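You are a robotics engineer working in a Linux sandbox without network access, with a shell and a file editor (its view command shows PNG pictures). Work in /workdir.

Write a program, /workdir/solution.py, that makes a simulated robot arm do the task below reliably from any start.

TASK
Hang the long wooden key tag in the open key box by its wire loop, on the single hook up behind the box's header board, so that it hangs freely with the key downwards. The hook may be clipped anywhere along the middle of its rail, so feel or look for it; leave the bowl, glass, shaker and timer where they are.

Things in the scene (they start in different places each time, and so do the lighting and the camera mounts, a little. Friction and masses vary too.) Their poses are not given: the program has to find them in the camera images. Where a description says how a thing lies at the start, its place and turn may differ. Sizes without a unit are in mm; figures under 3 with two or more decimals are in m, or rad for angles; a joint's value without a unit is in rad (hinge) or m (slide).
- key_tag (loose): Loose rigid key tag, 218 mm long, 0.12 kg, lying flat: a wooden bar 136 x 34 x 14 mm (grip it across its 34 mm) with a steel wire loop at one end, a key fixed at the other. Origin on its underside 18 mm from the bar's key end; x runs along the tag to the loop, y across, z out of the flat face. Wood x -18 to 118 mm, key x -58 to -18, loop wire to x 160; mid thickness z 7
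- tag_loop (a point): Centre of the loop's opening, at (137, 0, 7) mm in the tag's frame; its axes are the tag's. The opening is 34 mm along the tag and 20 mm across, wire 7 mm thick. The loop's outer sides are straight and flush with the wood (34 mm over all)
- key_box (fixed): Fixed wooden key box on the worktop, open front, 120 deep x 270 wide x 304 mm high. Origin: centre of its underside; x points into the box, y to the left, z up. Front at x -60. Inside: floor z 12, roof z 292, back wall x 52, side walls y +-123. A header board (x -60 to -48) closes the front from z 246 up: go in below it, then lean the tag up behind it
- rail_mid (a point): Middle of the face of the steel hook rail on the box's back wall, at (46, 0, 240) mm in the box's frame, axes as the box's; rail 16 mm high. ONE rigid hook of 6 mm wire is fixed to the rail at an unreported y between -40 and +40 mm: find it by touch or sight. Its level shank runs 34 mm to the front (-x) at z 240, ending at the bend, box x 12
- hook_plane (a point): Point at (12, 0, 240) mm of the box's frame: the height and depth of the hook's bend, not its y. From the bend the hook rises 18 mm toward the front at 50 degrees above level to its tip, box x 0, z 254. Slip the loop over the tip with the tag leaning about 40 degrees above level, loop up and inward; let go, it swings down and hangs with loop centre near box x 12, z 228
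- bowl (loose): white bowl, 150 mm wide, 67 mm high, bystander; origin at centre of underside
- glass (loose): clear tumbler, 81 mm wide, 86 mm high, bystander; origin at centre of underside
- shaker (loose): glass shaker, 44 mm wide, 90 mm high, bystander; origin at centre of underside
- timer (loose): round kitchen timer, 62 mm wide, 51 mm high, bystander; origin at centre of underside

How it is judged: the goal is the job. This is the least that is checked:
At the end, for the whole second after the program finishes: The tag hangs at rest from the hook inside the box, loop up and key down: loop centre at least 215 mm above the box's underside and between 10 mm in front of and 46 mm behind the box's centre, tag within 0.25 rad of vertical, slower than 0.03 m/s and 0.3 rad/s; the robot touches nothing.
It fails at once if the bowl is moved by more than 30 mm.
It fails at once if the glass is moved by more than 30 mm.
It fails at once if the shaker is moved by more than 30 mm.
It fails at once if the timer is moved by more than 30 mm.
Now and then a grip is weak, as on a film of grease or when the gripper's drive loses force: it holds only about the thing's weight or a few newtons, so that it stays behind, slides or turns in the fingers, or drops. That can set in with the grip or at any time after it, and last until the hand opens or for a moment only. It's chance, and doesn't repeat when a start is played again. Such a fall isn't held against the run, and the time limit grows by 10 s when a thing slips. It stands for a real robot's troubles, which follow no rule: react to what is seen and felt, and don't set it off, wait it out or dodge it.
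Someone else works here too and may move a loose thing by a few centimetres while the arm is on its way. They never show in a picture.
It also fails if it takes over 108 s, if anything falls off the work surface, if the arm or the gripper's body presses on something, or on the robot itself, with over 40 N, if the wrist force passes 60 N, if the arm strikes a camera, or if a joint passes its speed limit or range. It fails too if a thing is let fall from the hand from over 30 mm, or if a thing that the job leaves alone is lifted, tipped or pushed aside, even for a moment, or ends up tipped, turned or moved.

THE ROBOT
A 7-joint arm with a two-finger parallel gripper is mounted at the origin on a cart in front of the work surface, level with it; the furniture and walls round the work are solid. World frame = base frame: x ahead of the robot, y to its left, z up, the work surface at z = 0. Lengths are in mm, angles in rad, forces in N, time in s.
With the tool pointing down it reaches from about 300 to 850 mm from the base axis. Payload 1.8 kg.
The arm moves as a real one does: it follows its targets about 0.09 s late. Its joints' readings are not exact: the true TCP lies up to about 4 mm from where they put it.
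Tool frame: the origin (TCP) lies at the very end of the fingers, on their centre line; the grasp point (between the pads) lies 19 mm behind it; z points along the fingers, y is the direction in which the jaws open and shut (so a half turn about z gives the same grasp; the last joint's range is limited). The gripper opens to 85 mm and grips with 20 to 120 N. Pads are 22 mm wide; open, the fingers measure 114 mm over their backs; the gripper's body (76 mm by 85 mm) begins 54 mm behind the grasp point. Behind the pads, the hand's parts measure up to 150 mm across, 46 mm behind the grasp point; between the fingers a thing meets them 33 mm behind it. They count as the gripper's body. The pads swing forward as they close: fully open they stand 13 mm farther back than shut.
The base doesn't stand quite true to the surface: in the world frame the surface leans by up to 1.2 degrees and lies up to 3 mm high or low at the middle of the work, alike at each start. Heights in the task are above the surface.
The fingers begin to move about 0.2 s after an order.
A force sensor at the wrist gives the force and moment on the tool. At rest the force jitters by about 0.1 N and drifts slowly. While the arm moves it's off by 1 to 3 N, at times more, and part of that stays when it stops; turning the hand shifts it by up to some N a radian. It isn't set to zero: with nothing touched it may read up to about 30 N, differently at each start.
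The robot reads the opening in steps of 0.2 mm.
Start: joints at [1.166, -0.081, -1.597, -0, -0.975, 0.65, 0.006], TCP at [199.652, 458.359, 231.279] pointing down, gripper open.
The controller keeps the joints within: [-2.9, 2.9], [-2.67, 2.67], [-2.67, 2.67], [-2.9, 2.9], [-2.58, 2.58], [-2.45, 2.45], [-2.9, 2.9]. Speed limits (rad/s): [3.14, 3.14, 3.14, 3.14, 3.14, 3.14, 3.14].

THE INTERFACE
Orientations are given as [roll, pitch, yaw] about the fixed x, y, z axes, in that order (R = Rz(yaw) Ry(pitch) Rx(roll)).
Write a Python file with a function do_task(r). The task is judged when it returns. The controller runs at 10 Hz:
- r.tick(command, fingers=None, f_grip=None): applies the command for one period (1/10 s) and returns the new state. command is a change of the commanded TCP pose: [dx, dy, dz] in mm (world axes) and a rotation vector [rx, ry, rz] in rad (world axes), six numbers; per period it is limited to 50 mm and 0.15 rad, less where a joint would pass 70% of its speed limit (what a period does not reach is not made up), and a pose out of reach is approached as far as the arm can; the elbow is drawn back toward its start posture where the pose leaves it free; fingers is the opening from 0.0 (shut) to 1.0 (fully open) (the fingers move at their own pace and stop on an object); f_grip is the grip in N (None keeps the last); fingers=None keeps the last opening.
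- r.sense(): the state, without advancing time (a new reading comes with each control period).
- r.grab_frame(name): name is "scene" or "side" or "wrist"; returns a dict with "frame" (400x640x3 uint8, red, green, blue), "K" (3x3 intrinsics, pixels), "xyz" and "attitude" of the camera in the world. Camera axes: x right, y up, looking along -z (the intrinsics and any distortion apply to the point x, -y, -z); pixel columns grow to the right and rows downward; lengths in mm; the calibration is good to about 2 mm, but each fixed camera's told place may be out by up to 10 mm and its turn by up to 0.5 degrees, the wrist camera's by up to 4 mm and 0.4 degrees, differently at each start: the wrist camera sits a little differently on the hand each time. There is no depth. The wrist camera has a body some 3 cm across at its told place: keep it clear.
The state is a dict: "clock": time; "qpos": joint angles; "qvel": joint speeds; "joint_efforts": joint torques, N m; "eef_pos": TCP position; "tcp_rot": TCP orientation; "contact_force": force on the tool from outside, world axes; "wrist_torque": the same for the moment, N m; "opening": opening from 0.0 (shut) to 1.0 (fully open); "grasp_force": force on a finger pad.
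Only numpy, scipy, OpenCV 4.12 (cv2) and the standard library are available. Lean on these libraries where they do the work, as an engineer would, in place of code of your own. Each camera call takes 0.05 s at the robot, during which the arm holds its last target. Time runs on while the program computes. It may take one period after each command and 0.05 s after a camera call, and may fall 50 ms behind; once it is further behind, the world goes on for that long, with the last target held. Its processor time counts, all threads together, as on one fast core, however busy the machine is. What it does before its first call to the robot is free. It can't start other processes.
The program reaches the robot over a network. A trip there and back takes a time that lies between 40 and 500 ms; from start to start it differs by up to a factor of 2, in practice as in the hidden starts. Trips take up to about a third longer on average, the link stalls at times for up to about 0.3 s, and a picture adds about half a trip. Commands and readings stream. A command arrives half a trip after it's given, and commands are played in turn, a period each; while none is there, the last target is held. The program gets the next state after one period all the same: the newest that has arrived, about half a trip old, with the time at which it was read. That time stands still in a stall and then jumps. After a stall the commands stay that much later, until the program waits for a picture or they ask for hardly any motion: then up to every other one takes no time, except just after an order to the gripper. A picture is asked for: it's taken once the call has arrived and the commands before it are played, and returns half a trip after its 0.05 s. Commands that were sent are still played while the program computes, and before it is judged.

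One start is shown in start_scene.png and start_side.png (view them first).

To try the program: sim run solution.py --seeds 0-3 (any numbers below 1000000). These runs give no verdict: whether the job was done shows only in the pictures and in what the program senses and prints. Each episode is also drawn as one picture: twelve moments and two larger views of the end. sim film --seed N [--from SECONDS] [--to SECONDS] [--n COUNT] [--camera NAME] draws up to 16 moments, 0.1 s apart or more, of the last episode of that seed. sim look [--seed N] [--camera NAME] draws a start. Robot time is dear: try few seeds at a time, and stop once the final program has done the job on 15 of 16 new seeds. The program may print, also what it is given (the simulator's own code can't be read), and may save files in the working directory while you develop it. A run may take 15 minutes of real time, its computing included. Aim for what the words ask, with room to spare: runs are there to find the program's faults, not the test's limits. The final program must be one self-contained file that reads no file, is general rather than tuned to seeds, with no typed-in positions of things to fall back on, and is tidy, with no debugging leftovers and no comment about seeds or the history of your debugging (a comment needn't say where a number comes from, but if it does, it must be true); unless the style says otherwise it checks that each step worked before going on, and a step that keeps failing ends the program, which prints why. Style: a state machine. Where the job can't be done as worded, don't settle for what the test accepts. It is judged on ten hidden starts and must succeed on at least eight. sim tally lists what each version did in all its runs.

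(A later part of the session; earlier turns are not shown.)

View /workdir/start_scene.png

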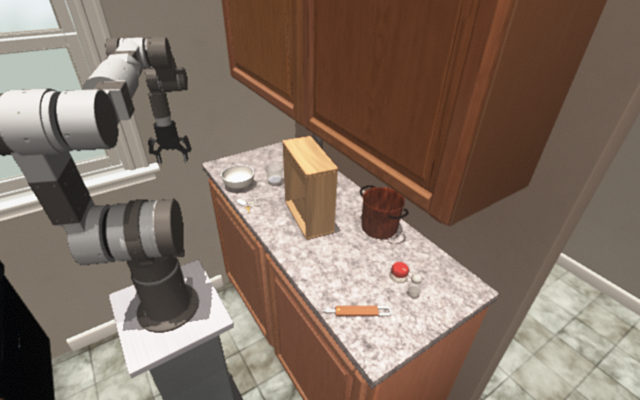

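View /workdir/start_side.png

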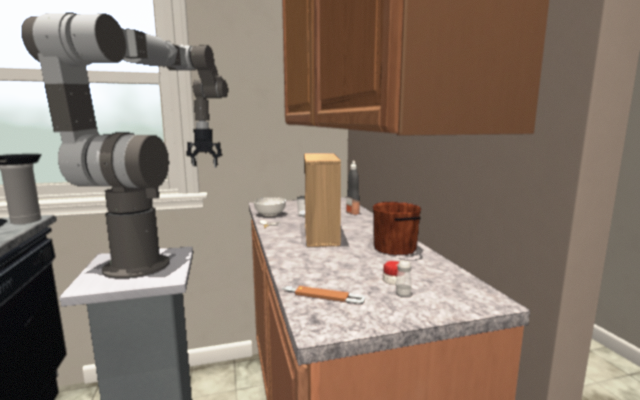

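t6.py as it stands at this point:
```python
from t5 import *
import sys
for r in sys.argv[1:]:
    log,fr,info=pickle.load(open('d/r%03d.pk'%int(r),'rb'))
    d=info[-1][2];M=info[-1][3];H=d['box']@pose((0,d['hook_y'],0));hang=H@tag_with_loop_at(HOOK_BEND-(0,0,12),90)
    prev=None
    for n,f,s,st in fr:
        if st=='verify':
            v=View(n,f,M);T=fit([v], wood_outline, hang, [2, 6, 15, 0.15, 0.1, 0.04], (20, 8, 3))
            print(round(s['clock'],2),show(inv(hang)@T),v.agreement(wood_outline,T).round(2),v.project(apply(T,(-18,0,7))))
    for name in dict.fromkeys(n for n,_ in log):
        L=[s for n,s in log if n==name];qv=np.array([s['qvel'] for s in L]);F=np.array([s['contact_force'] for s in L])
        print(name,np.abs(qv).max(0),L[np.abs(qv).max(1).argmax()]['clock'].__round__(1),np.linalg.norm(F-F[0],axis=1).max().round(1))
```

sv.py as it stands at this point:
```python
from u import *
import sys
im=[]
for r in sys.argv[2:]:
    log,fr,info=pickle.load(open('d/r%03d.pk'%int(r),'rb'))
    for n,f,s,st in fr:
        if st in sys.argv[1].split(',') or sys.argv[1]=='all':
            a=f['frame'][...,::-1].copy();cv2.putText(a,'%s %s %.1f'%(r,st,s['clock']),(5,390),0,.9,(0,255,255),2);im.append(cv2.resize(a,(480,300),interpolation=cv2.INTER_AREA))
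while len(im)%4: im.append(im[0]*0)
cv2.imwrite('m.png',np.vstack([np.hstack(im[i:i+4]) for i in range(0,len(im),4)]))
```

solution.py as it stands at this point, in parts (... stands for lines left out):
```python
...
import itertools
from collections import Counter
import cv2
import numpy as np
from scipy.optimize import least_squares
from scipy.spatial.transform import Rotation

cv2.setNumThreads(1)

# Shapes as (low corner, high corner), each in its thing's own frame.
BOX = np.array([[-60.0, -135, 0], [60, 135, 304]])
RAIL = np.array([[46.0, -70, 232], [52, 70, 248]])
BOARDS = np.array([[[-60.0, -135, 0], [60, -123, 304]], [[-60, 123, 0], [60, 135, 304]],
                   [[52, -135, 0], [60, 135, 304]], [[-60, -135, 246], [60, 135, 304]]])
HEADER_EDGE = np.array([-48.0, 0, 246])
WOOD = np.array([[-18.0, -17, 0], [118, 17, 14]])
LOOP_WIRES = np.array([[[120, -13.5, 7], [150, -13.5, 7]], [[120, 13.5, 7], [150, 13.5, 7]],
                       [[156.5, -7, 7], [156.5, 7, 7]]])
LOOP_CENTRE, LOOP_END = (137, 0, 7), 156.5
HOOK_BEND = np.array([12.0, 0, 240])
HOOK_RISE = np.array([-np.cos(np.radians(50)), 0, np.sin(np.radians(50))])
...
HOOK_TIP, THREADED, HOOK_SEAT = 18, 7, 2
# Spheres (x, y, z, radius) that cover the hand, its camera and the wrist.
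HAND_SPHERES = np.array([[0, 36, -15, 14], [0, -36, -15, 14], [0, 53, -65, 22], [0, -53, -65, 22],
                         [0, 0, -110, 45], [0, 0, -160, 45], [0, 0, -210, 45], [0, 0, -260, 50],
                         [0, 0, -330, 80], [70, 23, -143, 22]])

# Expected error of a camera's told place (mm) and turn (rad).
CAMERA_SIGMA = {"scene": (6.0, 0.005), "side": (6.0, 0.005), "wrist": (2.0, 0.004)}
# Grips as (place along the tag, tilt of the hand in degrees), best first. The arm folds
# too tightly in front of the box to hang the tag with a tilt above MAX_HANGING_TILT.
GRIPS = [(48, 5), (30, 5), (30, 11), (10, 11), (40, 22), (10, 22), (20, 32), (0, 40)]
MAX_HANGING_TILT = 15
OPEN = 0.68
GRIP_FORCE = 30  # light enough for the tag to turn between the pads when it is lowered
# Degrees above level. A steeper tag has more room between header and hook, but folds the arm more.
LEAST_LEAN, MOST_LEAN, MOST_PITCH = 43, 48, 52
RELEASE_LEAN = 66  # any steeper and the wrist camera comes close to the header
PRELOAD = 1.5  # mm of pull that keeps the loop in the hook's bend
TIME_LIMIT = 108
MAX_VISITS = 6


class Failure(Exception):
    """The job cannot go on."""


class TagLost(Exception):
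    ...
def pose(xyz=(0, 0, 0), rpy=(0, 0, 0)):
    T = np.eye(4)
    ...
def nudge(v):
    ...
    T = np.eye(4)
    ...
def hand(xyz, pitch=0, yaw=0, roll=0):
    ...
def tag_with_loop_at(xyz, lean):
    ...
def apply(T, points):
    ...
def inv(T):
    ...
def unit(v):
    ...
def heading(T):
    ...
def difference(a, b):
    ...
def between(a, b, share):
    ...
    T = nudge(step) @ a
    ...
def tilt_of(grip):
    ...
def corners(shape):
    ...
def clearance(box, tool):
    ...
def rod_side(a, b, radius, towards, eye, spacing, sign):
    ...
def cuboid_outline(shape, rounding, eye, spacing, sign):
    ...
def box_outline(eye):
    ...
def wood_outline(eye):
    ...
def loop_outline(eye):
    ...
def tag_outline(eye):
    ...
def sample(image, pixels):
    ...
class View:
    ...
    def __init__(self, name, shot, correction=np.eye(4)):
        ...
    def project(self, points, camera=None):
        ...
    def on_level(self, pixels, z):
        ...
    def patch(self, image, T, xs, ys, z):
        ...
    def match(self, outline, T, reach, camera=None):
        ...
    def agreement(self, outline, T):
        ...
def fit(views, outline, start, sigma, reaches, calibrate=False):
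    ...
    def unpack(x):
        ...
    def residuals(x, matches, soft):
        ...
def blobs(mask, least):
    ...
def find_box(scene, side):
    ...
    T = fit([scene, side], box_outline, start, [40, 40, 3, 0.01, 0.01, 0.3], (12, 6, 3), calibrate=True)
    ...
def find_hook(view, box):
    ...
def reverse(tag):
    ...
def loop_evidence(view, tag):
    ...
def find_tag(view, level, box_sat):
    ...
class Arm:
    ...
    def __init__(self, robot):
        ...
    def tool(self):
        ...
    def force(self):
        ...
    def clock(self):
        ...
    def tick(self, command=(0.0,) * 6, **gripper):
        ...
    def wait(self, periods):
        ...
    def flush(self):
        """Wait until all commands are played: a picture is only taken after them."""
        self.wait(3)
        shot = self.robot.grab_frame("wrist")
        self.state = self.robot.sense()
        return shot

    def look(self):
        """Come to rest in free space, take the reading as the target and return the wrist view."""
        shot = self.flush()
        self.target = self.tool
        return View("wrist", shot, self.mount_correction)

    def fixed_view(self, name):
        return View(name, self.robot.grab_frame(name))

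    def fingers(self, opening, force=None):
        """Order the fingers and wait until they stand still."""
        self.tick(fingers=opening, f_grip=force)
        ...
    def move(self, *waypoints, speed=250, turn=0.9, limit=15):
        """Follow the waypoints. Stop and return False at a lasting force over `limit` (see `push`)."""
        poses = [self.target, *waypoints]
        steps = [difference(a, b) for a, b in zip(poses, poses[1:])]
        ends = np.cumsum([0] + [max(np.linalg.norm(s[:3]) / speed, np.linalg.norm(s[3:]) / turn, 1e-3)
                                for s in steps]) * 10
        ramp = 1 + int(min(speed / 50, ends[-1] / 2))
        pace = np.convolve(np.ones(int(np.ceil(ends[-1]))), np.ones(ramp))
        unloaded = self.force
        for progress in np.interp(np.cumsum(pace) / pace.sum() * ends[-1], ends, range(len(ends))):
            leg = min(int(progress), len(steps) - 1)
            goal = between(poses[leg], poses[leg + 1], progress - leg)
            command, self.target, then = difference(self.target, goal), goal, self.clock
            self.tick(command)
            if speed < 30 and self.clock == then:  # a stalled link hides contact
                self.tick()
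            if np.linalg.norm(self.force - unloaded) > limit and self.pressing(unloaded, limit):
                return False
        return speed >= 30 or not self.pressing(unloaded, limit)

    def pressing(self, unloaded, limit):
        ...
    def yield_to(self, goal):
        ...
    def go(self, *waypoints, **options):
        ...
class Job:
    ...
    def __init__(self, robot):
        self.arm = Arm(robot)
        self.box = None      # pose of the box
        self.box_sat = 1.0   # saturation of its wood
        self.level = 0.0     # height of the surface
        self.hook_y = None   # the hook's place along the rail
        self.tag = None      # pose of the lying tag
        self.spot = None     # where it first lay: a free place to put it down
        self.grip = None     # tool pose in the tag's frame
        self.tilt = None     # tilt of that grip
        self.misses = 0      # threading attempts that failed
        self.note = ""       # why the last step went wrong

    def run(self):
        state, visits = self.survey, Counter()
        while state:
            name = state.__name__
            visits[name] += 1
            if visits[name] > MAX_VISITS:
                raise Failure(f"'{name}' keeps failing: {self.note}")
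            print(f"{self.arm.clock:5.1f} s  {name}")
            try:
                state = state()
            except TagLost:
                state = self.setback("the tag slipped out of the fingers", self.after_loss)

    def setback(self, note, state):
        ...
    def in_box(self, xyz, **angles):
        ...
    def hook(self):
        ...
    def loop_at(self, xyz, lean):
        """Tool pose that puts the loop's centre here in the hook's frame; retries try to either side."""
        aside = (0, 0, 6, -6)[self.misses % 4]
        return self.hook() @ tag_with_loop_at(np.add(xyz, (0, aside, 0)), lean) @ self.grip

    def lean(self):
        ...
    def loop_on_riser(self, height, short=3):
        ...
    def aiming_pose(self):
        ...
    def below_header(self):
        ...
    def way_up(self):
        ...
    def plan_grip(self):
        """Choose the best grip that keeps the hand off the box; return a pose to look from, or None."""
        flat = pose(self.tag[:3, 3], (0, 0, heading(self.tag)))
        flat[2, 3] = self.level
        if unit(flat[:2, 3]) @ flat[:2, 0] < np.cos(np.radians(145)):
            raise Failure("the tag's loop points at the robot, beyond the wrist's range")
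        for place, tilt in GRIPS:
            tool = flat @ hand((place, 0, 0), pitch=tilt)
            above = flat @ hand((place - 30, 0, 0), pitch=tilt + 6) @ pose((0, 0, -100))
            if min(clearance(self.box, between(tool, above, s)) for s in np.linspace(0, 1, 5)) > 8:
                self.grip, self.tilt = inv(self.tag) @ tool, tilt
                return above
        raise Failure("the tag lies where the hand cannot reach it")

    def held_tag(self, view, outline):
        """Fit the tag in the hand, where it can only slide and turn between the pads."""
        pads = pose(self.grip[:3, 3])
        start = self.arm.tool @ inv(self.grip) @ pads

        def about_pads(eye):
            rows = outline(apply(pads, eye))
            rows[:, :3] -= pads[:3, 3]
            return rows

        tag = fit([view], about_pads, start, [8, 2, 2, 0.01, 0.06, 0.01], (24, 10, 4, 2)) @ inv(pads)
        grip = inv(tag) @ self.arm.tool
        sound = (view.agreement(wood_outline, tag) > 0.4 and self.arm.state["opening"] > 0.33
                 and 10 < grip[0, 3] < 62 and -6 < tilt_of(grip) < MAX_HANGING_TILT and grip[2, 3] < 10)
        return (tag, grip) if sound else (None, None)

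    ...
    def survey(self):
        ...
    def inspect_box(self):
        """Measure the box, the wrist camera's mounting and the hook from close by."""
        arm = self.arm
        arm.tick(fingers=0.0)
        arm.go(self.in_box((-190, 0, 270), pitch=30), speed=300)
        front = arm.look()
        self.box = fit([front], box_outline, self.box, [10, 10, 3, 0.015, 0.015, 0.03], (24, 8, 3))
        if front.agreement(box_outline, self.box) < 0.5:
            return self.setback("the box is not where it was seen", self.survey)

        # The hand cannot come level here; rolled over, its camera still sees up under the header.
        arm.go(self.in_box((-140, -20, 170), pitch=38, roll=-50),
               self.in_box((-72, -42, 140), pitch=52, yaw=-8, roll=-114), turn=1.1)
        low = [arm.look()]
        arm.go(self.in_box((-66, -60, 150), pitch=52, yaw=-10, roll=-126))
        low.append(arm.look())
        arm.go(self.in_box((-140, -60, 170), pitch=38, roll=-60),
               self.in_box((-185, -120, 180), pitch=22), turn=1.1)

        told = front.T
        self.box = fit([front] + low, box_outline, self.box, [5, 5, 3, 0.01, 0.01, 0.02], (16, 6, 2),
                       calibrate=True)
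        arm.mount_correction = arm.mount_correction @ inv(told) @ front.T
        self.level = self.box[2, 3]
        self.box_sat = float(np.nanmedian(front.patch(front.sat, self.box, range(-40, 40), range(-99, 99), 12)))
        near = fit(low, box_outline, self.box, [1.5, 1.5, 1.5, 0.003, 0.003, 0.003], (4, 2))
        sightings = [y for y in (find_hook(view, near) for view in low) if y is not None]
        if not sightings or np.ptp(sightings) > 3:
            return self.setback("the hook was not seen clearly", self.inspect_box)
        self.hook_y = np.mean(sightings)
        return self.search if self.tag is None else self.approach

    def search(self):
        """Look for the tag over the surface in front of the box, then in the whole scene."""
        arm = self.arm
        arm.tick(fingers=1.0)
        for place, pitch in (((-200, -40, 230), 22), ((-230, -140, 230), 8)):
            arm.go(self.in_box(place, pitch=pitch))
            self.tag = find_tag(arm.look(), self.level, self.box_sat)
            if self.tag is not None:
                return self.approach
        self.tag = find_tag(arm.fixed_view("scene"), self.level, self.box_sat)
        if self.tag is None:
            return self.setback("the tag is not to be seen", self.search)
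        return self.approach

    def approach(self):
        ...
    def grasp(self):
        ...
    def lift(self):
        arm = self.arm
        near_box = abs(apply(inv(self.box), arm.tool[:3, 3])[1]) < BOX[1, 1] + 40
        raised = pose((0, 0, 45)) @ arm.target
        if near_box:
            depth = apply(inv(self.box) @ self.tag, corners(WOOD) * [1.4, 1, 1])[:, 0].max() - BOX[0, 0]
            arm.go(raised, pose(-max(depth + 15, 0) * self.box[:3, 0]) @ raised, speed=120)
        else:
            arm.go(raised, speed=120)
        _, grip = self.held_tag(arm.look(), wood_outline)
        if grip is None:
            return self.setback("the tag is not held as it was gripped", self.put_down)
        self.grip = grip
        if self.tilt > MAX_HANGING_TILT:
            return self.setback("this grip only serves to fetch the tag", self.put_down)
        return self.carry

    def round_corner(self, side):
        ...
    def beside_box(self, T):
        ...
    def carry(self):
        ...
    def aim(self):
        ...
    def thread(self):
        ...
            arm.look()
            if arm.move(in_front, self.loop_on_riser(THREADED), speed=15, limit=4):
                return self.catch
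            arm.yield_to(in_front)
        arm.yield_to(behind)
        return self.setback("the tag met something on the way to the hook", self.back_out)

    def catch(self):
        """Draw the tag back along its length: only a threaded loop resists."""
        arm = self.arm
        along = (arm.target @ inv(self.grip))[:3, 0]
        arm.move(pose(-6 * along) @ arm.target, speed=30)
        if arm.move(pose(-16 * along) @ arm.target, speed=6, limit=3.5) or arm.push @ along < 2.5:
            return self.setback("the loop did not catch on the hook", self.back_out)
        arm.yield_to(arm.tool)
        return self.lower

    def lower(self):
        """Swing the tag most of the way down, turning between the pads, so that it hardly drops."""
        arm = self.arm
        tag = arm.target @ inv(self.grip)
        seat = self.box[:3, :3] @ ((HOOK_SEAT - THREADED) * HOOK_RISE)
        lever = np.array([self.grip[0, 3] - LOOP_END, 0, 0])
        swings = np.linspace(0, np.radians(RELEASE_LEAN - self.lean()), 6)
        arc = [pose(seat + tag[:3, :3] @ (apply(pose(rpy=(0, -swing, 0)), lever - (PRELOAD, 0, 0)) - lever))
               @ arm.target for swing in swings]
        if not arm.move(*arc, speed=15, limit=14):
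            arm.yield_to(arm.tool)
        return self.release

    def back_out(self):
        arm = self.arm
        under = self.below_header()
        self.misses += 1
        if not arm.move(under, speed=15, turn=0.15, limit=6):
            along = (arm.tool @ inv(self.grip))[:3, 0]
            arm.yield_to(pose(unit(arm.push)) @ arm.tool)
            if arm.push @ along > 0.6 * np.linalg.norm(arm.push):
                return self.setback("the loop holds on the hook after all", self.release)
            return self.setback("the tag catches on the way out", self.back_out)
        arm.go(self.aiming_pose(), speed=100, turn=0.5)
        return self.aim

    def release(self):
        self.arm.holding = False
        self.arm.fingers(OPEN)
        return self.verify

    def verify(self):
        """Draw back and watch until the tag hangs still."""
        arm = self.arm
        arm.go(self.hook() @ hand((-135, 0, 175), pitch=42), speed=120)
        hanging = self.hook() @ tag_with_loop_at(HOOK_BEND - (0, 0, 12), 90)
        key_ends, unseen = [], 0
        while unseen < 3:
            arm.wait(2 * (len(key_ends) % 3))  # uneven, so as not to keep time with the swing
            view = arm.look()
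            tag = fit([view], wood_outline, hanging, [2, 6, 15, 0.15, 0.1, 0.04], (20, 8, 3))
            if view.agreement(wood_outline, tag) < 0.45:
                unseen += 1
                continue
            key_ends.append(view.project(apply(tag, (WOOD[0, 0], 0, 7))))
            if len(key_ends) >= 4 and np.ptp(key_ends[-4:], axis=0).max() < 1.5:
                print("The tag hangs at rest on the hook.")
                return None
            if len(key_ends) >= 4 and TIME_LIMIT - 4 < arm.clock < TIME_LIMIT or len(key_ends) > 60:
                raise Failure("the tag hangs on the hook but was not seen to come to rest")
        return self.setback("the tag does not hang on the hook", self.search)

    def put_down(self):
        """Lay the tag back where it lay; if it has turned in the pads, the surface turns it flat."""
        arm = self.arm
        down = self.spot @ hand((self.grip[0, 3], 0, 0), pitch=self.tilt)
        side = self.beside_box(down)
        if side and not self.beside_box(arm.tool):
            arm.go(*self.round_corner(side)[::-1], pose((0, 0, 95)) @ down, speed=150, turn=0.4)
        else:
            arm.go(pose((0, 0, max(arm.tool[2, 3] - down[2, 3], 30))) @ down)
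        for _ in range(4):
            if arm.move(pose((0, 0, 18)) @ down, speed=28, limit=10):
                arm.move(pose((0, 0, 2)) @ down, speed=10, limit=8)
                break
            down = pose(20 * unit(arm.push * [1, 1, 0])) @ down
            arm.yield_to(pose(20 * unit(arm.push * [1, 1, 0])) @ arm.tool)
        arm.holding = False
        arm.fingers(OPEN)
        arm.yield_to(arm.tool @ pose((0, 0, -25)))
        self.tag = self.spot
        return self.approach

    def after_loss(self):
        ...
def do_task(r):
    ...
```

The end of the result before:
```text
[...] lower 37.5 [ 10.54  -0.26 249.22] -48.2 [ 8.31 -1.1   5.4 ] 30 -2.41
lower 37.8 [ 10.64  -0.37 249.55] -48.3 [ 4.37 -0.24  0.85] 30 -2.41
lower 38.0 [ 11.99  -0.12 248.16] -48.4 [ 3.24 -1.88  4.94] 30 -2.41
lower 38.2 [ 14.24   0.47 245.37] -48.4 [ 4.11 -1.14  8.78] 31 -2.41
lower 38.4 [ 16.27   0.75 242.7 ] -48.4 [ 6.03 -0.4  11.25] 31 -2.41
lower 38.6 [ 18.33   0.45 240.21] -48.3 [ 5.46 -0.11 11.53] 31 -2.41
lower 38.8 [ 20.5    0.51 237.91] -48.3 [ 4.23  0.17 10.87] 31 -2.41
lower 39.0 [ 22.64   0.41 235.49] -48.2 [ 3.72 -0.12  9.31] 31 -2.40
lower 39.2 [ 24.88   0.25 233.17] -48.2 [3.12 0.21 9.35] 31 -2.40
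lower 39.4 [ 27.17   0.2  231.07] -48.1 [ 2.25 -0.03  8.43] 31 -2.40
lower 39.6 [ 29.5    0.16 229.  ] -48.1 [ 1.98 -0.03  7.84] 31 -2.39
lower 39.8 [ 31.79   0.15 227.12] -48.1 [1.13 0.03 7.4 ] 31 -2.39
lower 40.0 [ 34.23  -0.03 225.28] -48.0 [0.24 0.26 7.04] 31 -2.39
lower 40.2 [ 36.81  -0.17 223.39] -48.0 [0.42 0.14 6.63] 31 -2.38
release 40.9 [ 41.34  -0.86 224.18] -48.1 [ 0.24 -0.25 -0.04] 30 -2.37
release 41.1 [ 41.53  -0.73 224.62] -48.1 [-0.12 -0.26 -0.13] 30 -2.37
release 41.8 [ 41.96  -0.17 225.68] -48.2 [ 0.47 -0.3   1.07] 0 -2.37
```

```bash
cd /workdir; python3 - <<'E'
s=open('solution.py').read()
def rep(a,b):
    global s
    assert a in s,a
    s=s.replace(a,b)
rep("len(key_ends) >= 4 and np.ptp(key_ends[-4:], axis=0).max() < 1.5","len(key_ends) >= 5 and np.ptp(key_ends[-5:], axis=0).max() < 2")
rep("len(key_ends) >= 4 and TIME_LIMIT - 4 < arm.clock < TIME_LIMIT or len(key_ends) > 60","len(key_ends) >= 3 and arm.clock > TIME_LIMIT - 5")
open('solution.py','w').write(s)
E
mk(){ cat > f_$1.py <<E
exec(open('/workdir/dbg.py').read())
def fault(s,k):
    if not hasattr(s,'c') and s.name=='$2' and s.n==$3: s.c=0
    if hasattr(s,'c'):
        s.c+=1
        if s.c==1: print('   INJECT');return dict(fingers=$4)
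        if s.c==$5: return dict(fingers=0.)
    return k
E
}
mk A carry 26 0.55 5; mk B thread 1 0.55 5; mk C thread 32 0.55 5
sim run f_A.py --seeds 5; sim run f_B.py --seeds 6;  sim run f_C.py --seeds 7
```

```text
seed 5: ran (62.75 s, 0.22 s of it while the program computed)
  peaks (forces smoothed over 0.04 s; joint_speed as a share of its limit): {'wrist_N': 19.42, 'joint_speed': 0.56}
  printed:
      0.0 s  survey
      0.0 s  inspect_box
       box [636.9 160.5   1.1  -1.1  -0.7  -4.5] hook -9.6 sat 0.36 mount [-0.9 -3.3 -2.1 -0.  -0.1 -0. ]
     10.7 s  approach
     15.2 s  grasp
       grip [ 46.5   0.    5.4 179.5  -4.5   0. ] push [-3.9  3.  14.9] 
     19.5 s  lift
       grip [ 46.1  -0.2   4.7 179.6  -4.4   0.1] push [-3.9  3.  14.9] 
     20.8 s  carry
       INJECT
             the tag slipped out of the fingers
     24.5 s  after_loss
     25.3 s  search
     26.7 s  approach
     30.4 s  grasp
       grip [ 46.1   0.    5.5 179.5  -5.1  -0. ] push [-6.   0.4 18.5] 
     35.8 s  lift
       grip [ 46.7  -0.2   4.5 179.6  -5.4   0.1] push [-6.   0.4 18.5] 
     37.3 s  carry
     39.6 s  aim
       grip [ 46.6  -0.9   4.1 179.4  -3.7   0.4] push [-6.   0.4 18.5] [636.1 161.7   1.1  -1.   -0.8  -4.6]
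     40.4 s  thread
       loop [  5.4   0.1 242.7  -0.  -48.    0. ] push [-0.4 -0.2  0.2]
     48.3 s  catch
       loop [ -3.    1.1 235.4   0.1 -48.2   0. ] push [ 7.3 -0.9  5.5]
     50.8 s  lower
       loop [ 27.8   0.7 210.3  -0.  -48.1   0.1] push [-7.3  1.3 -5.3]
     54.3 s  release
     55.3 s  verify
    The tag hangs at rest on the hook.
    qmin [-0.71, -0.74, -2.46, -1.16, -1.08, -0.09, -1.35] qmax [1.17, 0.29, -1.6, 0.56, -0.61, 0.65, 1.56]
    d/r007.pk
seed 5 drawn, picture: /workdir/pics/film_24_5.png
1 run
seed 6: ran (71.91 s, 0.25 s of it while the program computed)
  peaks (forces smoothed over 0.04 s; joint_speed as a share of its limit): {'wrist_N': 16.43, 'joint_speed': 0.53}
  printed:
      0.0 s  survey
      0.0 s  inspect_box
       box [624.3  94.8   4.6  -1.4  -0.7  -2.4] hook 10.4 sat 0.38 mount [-1.2 -1.4 -2.1  0.  -0.2 -0. ]
     10.5 s  approach
     14.5 s  grasp
       grip [  47.9    0.     0.8 -179.9   -4.6   -0. ] push [-3.6  3.  14.9] 
     19.8 s  lift
       grip [  46.8   -0.2    0.6 -179.9   -3.8   -0.2] push [-3.6  3.  14.9] 
     21.0 s  carry
     26.1 s  aim
       grip [ 48.4   0.    0.3 179.9  -3.3   0. ] push [-3.6  3.  14.9] [623.9  96.3   4.   -1.3  -0.7  -2.4]
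     26.8 s  thread
       INJECT
             the tag has slipped in the fingers
       loop [-41.1   0.8 218.5   0.  -35.1   0.1] push [-3.6  3.  14.9]
     28.4 s  back_out
             the tag slipped out of the fingers
     28.5 s  after_loss
     29.3 s  verify
             the tag does not hang on the hook
     31.9 s  search
     33.3 s  approach
     36.6 s  grasp
       grip [ 46.4   0.   -3.5 179.2  -3.4   0.1] push [-4.6  0.8 15.8] 
     42.9 s  lift
       grip [ 45.1  -0.5  -3.1 179.2  -1.   -0.4] push [-4.6  0.8 15.8] 
     44.8 s  carry
     46.1 s  aim
       grip [ 45.   -0.2  -3.4 178.9  -0.5  -0.3] push [-4.6  0.8 15.8] [624.   96.6   4.   -1.2  -0.8  -2.3]
     46.8 s  thread
       loop [  5.4  -0.  242.7  -0.  -48.    0. ] push [ 0.1 -0.5  0.2]
     54.7 s  catch
       loop [ -3.4   0.1 234.7   0.1 -48.2  -0.1] push [ 7.  -1.7  4.7]
     57.3 s  lower
       loop [ 26.5   1.9 206.9  -0.1 -48.1   0.5] push [-6.2  3.5  2.7]
     60.9 s  release
     61.9 s  verify
    The tag hangs at rest on the hook.
    qmin [-0.83, -0.79, -2.56, -1.06, -1.15, -0.15, -1.56] qmax [1.17, 0.21, -1.6, 0.58, -0.57, 0.65, 1.21]
    d/r008.pk
seed 6 drawn, picture: /workdir/pics/film_25_6.png
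1 run
seed 7: ran (41.21 s, 0.17 s of it while the program computed)
  peaks (forces smoothed over 0.04 s; joint_speed as a share of its limit): {'wrist_N': 15.34, 'joint_speed': 0.56}
  printed:
      0.0 s  survey
      0.0 s  inspect_box
       box [628.4 173.    2.7  -1.4  -0.7  -5.7] hook 29.5 sat 0.41 mount [ 0.8 -1.3 -1.3  0.1 -0.2 -0.1]
     11.2 s  approach
     15.9 s  grasp
       grip [  46.4    0.     2.4 -179.8   -4.4    0. ] push [-3.7  2.  14.6] 
     21.1 s  lift
       grip [  46.    -0.5    1.9 -179.8   -4.3   -0.3] push [-3.7  2.  14.6] 
     22.4 s  carry
     26.9 s  aim
       grip [ 46.6  -0.2   2.2 179.9  -2.9   0.1] push [-3.7  2.  14.6] [628.3 174.6   2.2  -1.4  -0.7  -5.6]
     27.8 s  thread
       INJECT
             the tag slipped out of the fingers
     32.8 s  after_loss
     33.8 s  verify
    The tag hangs at rest on the hook.
    qmin [-0.63, -0.79, -2.42, -1.12, -1.07, -0.09, -1.27] qmax [1.17, 0.31, -1.6, 0.53, -0.69, 0.65, 1.53]
    d/r009.pk
seed 7 drawn, picture: /workdir/pics/film_26_7.png
1 run
```

```bash
cd /workdir; python3 t6.py 9 | head -7; python3 sv.py after_loss,search,verify 9 8 7; sim film --seed 7 --from 30.8 --to 34 --n 12 --camera wrist
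```

View /workdir/m.png

```text
35.47 [ -0.64  -0.37 -25.89   3.9    2.54   0.83] 0.78 [296.49 123.87]
36.53 [ -2.69  -0.52 -24.1    7.65 -16.7   -0.27] 0.58 [297.86 123.56]
37.8 [ -0.61  -0.04 -25.8    5.28   1.44   0.64] 0.74 [296.77 124.35]
38.67 [ -0.8   -0.29 -25.93   4.23   1.17   0.66] 0.76 [297.25 124.78]
39.74 [ -0.74  -0.23 -26.02   4.98   2.53   0.84] 0.72 [297.24 124.83]
inspect_box [0.37 0.47 0.37 0.54 0.15 0.33 0.9 ] 5.3 2.3
approach [0.81 0.59 0.39 0.29 0.21 0.17 0.75] 12.5 2.2
picture: /workdir/pics/part_1_7.png
```

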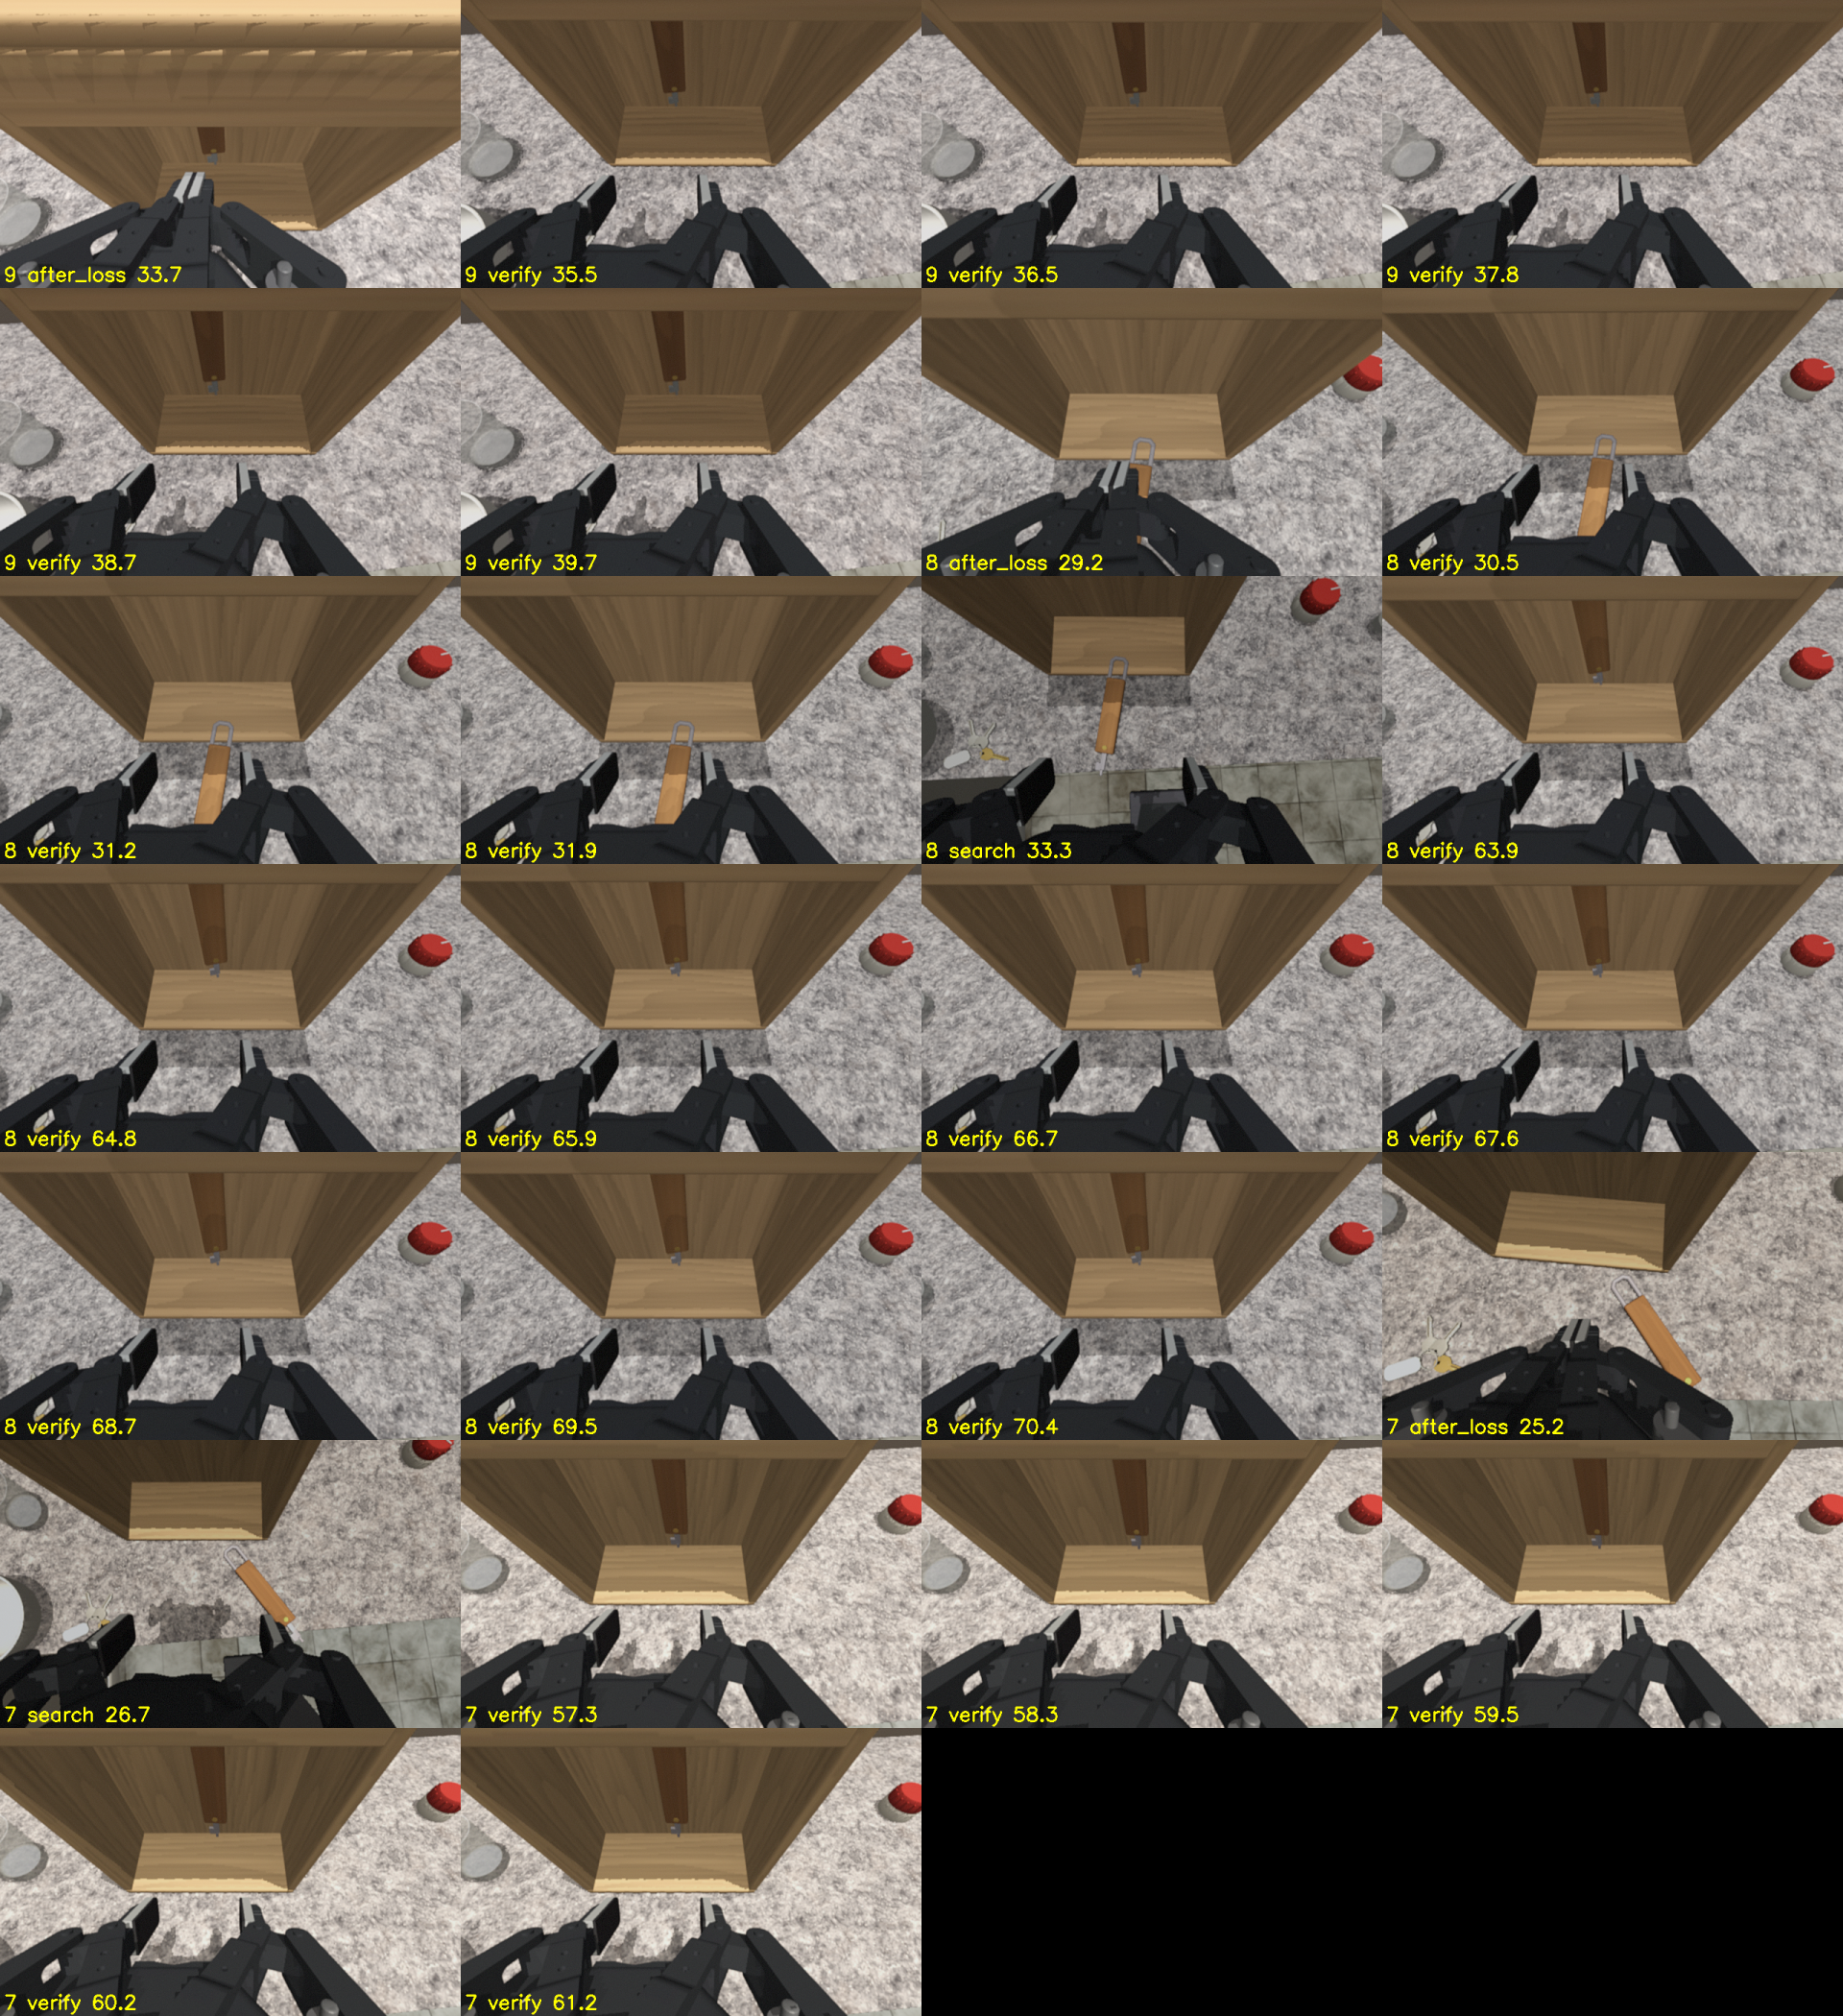

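```bash
cd /workdir; python3 - <<'E'
s=open('solution.py').read()
def rep(a,b):
    global s
    assert a in s,a
    s=s.replace(a,b)
rep("[[-60, -135, 246], [60, 135, 304]]])","[[-60, -135, 246], [60, 135, 304]],\n                   [[-60, -135, 0], [60, 135, 12]]])")
a=s.index("# Grips as");b=s.index("OPEN =")
s=s[:a]+'''# Grips as (place along the tag, tilt of the hand in degrees), best first. The later ones
# only serve to fetch a fallen tag out of the box: with them the arm would fold too tightly.
GRIPS = [(48, 5), (32, 5), (32, 11), (15, 11), (15, 22), (0, 22), (0, 35)]
HANGING_PLACES, HANGING_TILTS = (24, 62), (-6, 15)
'''+s[b:]
rep('''        sound = (view.agreement(wood_outline, tag) > 0.4 and self.arm.state["opening"] > 0.33
                 and 10 < grip[0, 3] < 62 and -6 < tilt_of(grip) < MAX_HANGING_TILT and grip[2, 3] < 10)''',
'''        sound = (view.agreement(wood_outline, tag) > 0.4 and self.arm.state["opening"] > 0.33
                 and HANGING_PLACES[0] < grip[0, 3] < HANGING_PLACES[1] and grip[2, 3] < 10
                 and HANGING_TILTS[0] < tilt_of(grip) < HANGING_TILTS[1])''')
rep('''        if self.tilt > MAX_HANGING_TILT:
            return self.setback("this grip only serves to fetch the tag", self.put_down)
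''','')
rep("the tag is not held as it was gripped","the tag is not held fit for hanging")
rep("        self.tilt = None     # tilt of that grip\n","")
rep("self.grip, self.tilt = inv(self.tag) @ tool, tilt","self.grip = inv(self.tag) @ tool")
rep("pitch=self.tilt)","pitch=max(tilt_of(self.grip), 5))")
open('solution.py','w').write(s)
E
mk(){ cat > f_$1.py <<E
exec(open('/workdir/dbg.py').read())
def fault(s,k):
    if not hasattr(s,'c') and s.name=='$2' and s.n==$3: s.c=0
    if hasattr(s,'c'):
        s.c+=1
        if s.c==1: print('   INJECT');return dict(fingers=$4)
        if s.c==$5: return dict(fingers=0.)
    return k
E
}
mk C thread 21 0.55 5; mk D carry 20 0.395 4
cat > f_E.py <<'E'
exec(open('/workdir/dbg.py').read())
def fault(s,k):
    if not hasattr(s,'c') and s.name=='carry': s.c=0; s.job.hook_y+=12
    return k
E
sim run f_C.py --seeds 8; sim run f_D.py --seeds 9;  sim run f_E.py --seeds 10
```

```text
seed 8: ran (105.42 s, 0.25 s of it while the program computed)
  peaks (forces smoothed over 0.04 s; joint_speed as a share of its limit): {'wrist_N': 18.55, 'joint_speed': 0.5}; upsets: ['key_tag was moved 16 mm at 12.9 s']
  printed:
      0.0 s  survey
      0.0 s  inspect_box
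       box [617.7 185.2   1.9  -1.5  -0.3   6.9] hook -9.2 sat 0.39 mount [ 1.   0.5 -1.2 -0.1  0.   0.2]
     11.1 s  approach
     15.9 s  grasp
       grip [ 48.4   0.    2.3 179.3  -4.8   0.1] push [-3.7  2.6 16.3] 
     21.2 s  lift
       grip [ 48.1  -1.    1.8 179.4  -5.2  -0.1] push [-3.7  2.6 16.3] 
     22.6 s  carry
     27.7 s  aim
       grip [ 49.2  -1.    2.  179.1  -3.5   0.2] push [-3.7  2.6 16.3] [617.4 186.8   1.7  -1.4  -0.4   7. ]
     28.6 s  thread
       INJECT
             the tag slipped out of the fingers
     32.6 s  after_loss
     33.6 s  verify
             the tag does not hang on the hook
     37.2 s  search
     38.7 s  approach
     42.7 s  grasp
       grip [ 13.8   0.   -9.8 179.6  -9.2  -0. ] push [-5.1  0.3 16.7] 
     49.2 s  lift
             the tag is not held fit for hanging
       grip [ 13.8   0.   -9.8 179.6  -9.2  -0. ] push [-5.1  0.3 16.7] 
     51.8 s  put_down
     66.0 s  approach
     69.4 s  grasp
       grip [ 48.2   0.    2.4 179.3  -4.8   0.1] push [-4.6  3.7 17.9] 
     74.8 s  lift
       grip [ 47.6  -1.    1.8 179.4  -4.8  -0.1] push [-4.6  3.7 17.9] 
     76.2 s  carry
     81.2 s  aim
       grip [ 49.   -1.1   2.2 179.1  -3.4   0.2] push [-4.6  3.7 17.9] [617.4 186.8   1.5  -1.4  -0.4   7. ]
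     82.1 s  thread
       loop [  5.2   0.2 242.4   0.  -48.    0.1] push [-0.1  0.6 -0.3]
     90.8 s  catch
       loop [ -2.8   0.4 235.8   0.2 -48.3  -0.1] push [ 8.8 -1.9  5.2]
     93.4 s  lower
       loop [ 26.4   2.7 207.6   0.1 -48.1   0.4] push [-8.6  2.4  2. ]
     97.1 s  release
     98.3 s  verify
    Stopped the tag hangs on the hook but was not seen to come to rest
    qmin [-0.66, -0.78, -2.54, -1.07, -1.1, -0.14, -1.56] qmax [1.17, 0.31, -1.6, 0.58, -0.49, 0.65, 1.2]
    d/r010.pk
seed 8 drawn, picture: /workdir/pics/film_27_8.png
1 run
seed 9: ran (51.81 s, 0.16 s of it while the program computed)
  peaks (forces smoothed over 0.04 s; joint_speed as a share of its limit): {'wrist_N': 14.61, 'joint_speed': 0.53}; upsets: ['key_tag was moved 22 mm at 12.6 s']
  printed:
      0.0 s  survey
      0.0 s  inspect_box
       box [637.1  86.    3.6  -1.4  -0.7   6.9] hook 33.4 sat 0.39 mount [-1.4 -1.3 -1.6 -0.1 -0.   0.1]
     11.1 s  approach
     15.5 s  grasp
       grip [ 49.4   0.    2.6 179.8  -5.5   0. ] push [-3.9  3.2 14.1] 
     20.7 s  lift
       grip [ 49.   -0.6   2.2 179.9  -5.   -0.1] push [-3.9  3.2 14.1] 
     22.0 s  carry
       INJECT
     26.3 s  aim
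       grip [ 50.2  -0.6   1.6 179.7  -3.9   0.1] push [-3.9  3.2 14.1] [636.4  87.7   3.9  -1.4  -0.7   6.9]
     27.2 s  thread
       loop [  4.9  -0.1 241.2  -0.1 -47.9   0.1] push [-0.4 -0.1 -0.2]
     35.5 s  catch
       loop [ -2.4   0.5 235.9   0.2 -48.4  -0.1] push [ 8.3 -2.1  4.6]
     38.0 s  lower
       loop [ 26.8   3.1 208.    0.1 -48.2   0.4] push [-8.1  4.1  3.1]
     41.5 s  release
     42.7 s  verify
    The tag hangs at rest on the hook.
    qmin [-0.8, -0.84, -2.58, -0.76, -1.12, -0.28, -1.71] qmax [1.17, 0.4, -1.53, 0.59, -0.43, 0.65, 0.87]
    d/r011.pk
seed 9 drawn, picture: /workdir/pics/film_28_9.png
1 run
seed 10: stopped at 108.01 s: out of time (108.01 s, 0.23 s of it while the program computed)
  peaks (forces smoothed over 0.04 s; joint_speed as a share of its limit): {'wrist_N': 19.27, 'joint_speed': 0.52}
  printed:
      0.0 s  survey
      0.0 s  inspect_box
       box [641.6  75.7   2.2  -1.2  -0.9  -7.5] hook -29.1 sat 0.39 mount [ 2.   0.9 -0.4  0.  -0.4 -0.1]
     10.7 s  approach
     14.8 s  grasp
       grip [  48.1    0.     4.7 -180.    -5.2    0. ] push [-4.   1.7 13.2] 
     19.3 s  lift
       grip [  47.5   -0.2    4.  -179.9   -4.8   -0.2] push [-4.   1.7 13.2] 
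     20.6 s  carry
     24.3 s  aim
       grip [ 48.5  -0.2   4.  179.9  -3.8   0.2] push [-4.   1.7 13.2] [640.5  77.1   1.8  -1.2  -0.9  -7.5]
     25.0 s  thread
             the tag met something on the way to the hook
       loop [-20.9  -0.1 252.6   0.1 -47.9  -0.1] push [-2.6 -5.  -0.2]
     34.5 s  back_out
     38.1 s  aim
       grip [ 47.   -0.5   4.  179.6  -0.3   0.4] push [-0.4  0.2  0.1] [640.5  77.2   2.   -1.2  -0.8  -7.5]
     38.9 s  thread
       loop [  5.4  -0.4 242.8  -0.  -48.   -0. ] push [-2.4 -1.   1.9]
     46.8 s  catch
             the loop did not catch on the hook
       loop [ -7.1  -0.4 229.1  -0.  -48.   -0. ] push [ 2.5  1.7 -2. ]
     50.6 s  back_out
     55.5 s  aim
             the tag has slipped too far in the fingers
       grip [ 47.1  -0.2   3.7 179.5  -0.2   0.4] push [-0.2 -0.5 -0.2] [640.5  77.2   2.   -1.2  -0.8  -7.5]
     56.2 s  put_down
     67.8 s  approach
     70.9 s  grasp
       grip [ 48.3   0.    4.4 179.3  -5.2   0.1] push [-3.9  2.2 14.1] 
     75.7 s  lift
       grip [ 47.9  -0.1   3.9 179.3  -4.7  -0.2] push [-3.9  2.2 14.1] 
     76.9 s  carry
     80.6 s  aim
       grip [ 48.7   0.1   3.8 179.2  -4.    0.1] push [-3.9  2.2 14.1] [640.6  77.4   2.   -1.1  -0.8  -7.6]
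     81.4 s  thread
             the tag met something on the way to the hook
       loop [-20.9   4.3 252.   -0.  -47.6  -0.2] push [-0.   5.4  2.1]
     90.7 s  back_out
     94.2 s  aim
       grip [ 49.7  -0.6   5.2 178.9 -10.4   0. ] push [-0.1 -1.2  0.3] [640.4  77.3   2.   -1.1  -0.8  -7.6]
     95.0 s  thread
       loop [  5.1  -6.1 242.8  -0.  -43.    0. ] push [ 0.2  0.4 -0.1]
    102.9 s  catch
       loop [ -2.3  -6.1 237.6   0.1 -43.2  -0.1] push [ 6.  -2.8  4.5]
    105.0 s  lower
    qmin [-0.83, -0.74, -2.58, -1.13, -1.09, -0.09, -1.48] qmax [1.17, 0.37, -1.56, 0.58, -0.57, 0.65, 1.43]
    d/r012.pk
seed 10 drawn, picture: /workdir/pics/film_29_10.png
1 run
```

```bash
cd /workdir; python3 - <<'E'
s=open('solution.py').read()
def rep(a,b):
    global s
    assert a in s,a
    s=s.replace(a,b)
def span(a,b,new):
    global s
    i=s.index(a);j=s.index(b,i);s=s[:i]+new+s[j:]
rep("TIME_LIMIT = 108\n","FEELING_SPEED = 30  # mm/s; slower moves expect contact and end with a force check at rest\nTIME_LIMIT, SLIP_ALLOWANCE = 108, 10\n")
rep("if speed < 30 and","if speed < FEELING_SPEED and")
rep("return speed >= 30 or","return speed >= FEELING_SPEED or")
span("    def look(self):","    def fixed_view",'''    def rebase(self):
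        """At rest in free space, count further moves from the reading; this takes out the arm's sag."""
        self.target = self.tool

    def look(self):
        """Come to rest and return the wrist view."""
        shot = self.flush()
        self.rebase()
        return View("wrist", shot, self.mount_correction)

''')
rep("        self.misses = 0      # threading attempts that failed\n","        self.deadline = TIME_LIMIT\n")
rep("            except TagLost:\n","            except TagLost:\n                self.deadline += SLIP_ALLOWANCE\n")
rep("arm.clock > TIME_LIMIT - 5","arm.clock > self.deadline - 4")
rep("while unseen < 3","while unseen < 2 + len(key_ends)")
span('''        """Tool pose that puts the loop's centre here''',"    def lean",'''        """Tool pose that puts the loop's centre here in the hook's frame."""
        return self.hook() @ tag_with_loop_at(xyz, lean) @ self.grip

''')
rep('''            arm.look()
            if arm.move(in_front, self.loop_on_riser(THREADED), speed=15, limit=4):
                return self.catch
''','''            arm.rebase()
            if arm.move(in_front, self.loop_on_riser(THREADED), speed=15, limit=4):
                return self.catch
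            sideways = arm.push @ self.box[:3, 1]
            if abs(sideways) > 2:  # the tip, caught inside the wire, pushes the loop towards the hook
                self.hook_y += 4 * np.sign(sideways)
''')
span("    def catch","    def lower",'''    def catch(self):
        """Draw the tag back along its length: only a threaded loop resists, if only by a weak grip's drag."""
        arm = self.arm
        along, unloaded = (arm.target @ inv(self.grip))[:3, 0], arm.force
        arm.move(pose(-6 * along) @ arm.target, speed=FEELING_SPEED)
        free = arm.move(pose(-14 * along) @ arm.target, speed=6, limit=3.5)
        if (arm.force - unloaded) @ along < 1.3:
            return self.setback("the loop did not catch on the hook", self.back_out)
        if not free:
            arm.yield_to(arm.tool)
        return self.lower

''')
span("    def back_out","    def release",'''    def back_out(self):
        arm = self.arm
        if (arm.move(self.below_header(), speed=20, turn=0.2, limit=6)
                and arm.move(self.aiming_pose(), speed=40, turn=0.3, limit=6)):
            return self.aim
        along = (arm.tool @ inv(self.grip))[:3, 0]
        arm.yield_to(pose(unit(arm.push)) @ arm.tool)
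        if unit(arm.push) @ along > 0.6:
            return self.setback("the loop holds on the hook after all", self.release)
        return self.setback("the tag catches on the way out", self.back_out)

''')
rep('''self.setback("the tag is not to be seen", self.search)''','''self.setback("the tag is not to be seen on the surface", self.verify)''')
rep("speed=28, limit=10","speed=35, limit=10")
open('solution.py','w').write(s)
E
cat > f_W.py <<'E'
exec(open('/workdir/dbg.py').read())
def fault(s,k):
    st=s.sense()
    if s.name in('carry','aim','thread') and s.n%9==0 and st['grasp_force']>4 and not hasattr(s,'stop'):
        s.o=getattr(s,'o',st['opening'])+.003;print('   ease',round(s.o,3),round(st['grasp_force'],1),round(st['opening'],3));return dict(fingers=s.o)
    if s.name=='catch' and s.n==1: print('   gf',st['grasp_force'])
    return k
E
sim run f_W.py --seeds 11
```

```text
seed 11: ran (57.73 s, 0.21 s of it while the program computed)
  peaks (forces smoothed over 0.04 s; joint_speed as a share of its limit): {'wrist_N': 16.59, 'joint_speed': 0.62}
  printed:
      0.0 s  survey
      0.0 s  inspect_box
       box [612.  117.    2.4  -1.2  -0.8 -10.3] hook 34.5 sat 0.37 mount [-0.6  2.   0.3  0.   0.1  0.1]
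     11.9 s  approach
     16.8 s  grasp
       grip [ 47.8   0.    3.3 179.5  -4.3   0. ] push [-3.5  2.  16.2] 
     22.5 s  lift
       grip [ 46.9  -0.5   3.2 179.6  -4.   -0. ] push [-3.5  2.  16.2] 
     24.1 s  carry
       ease 0.392 29.9 0.389
       ease 0.395 19.7 0.393
       ease 0.398 10.2 0.395
     28.9 s  aim
       grip [ 48.1   0.7   2.8 179.4  -3.5   0.1] push [-3.5  2.  16.2] [612.  118.4   2.2  -1.3  -0.8 -10.3]
     29.9 s  thread
       loop [  5.4   0.3 242.8  -0.  -48.    0.1] push [-0.1 -0.   0.3]
     37.9 s  catch
       gf 3.031395636498928
       loop [ -7.9   0.3 228.4   0.  -48.    0. ] push [ 3.1 -0.3  3.3]
     42.7 s  lower
       loop [ 23.4   0.5 204.4   0.  -48.    0.1] push [-3.  -0.2 -3.2]
     46.4 s  release
     47.7 s  verify
    The tag hangs at rest on the hook.
    qmin [-0.81, -0.91, -2.48, -1.14, -1.17, -0.13, -1.34] qmax [1.17, 0.27, -1.6, 0.55, -0.7, 0.65, 1.68]
    d/r013.pk
seed 11 drawn, picture: /workdir/pics/film_30_11.png
1 run
```

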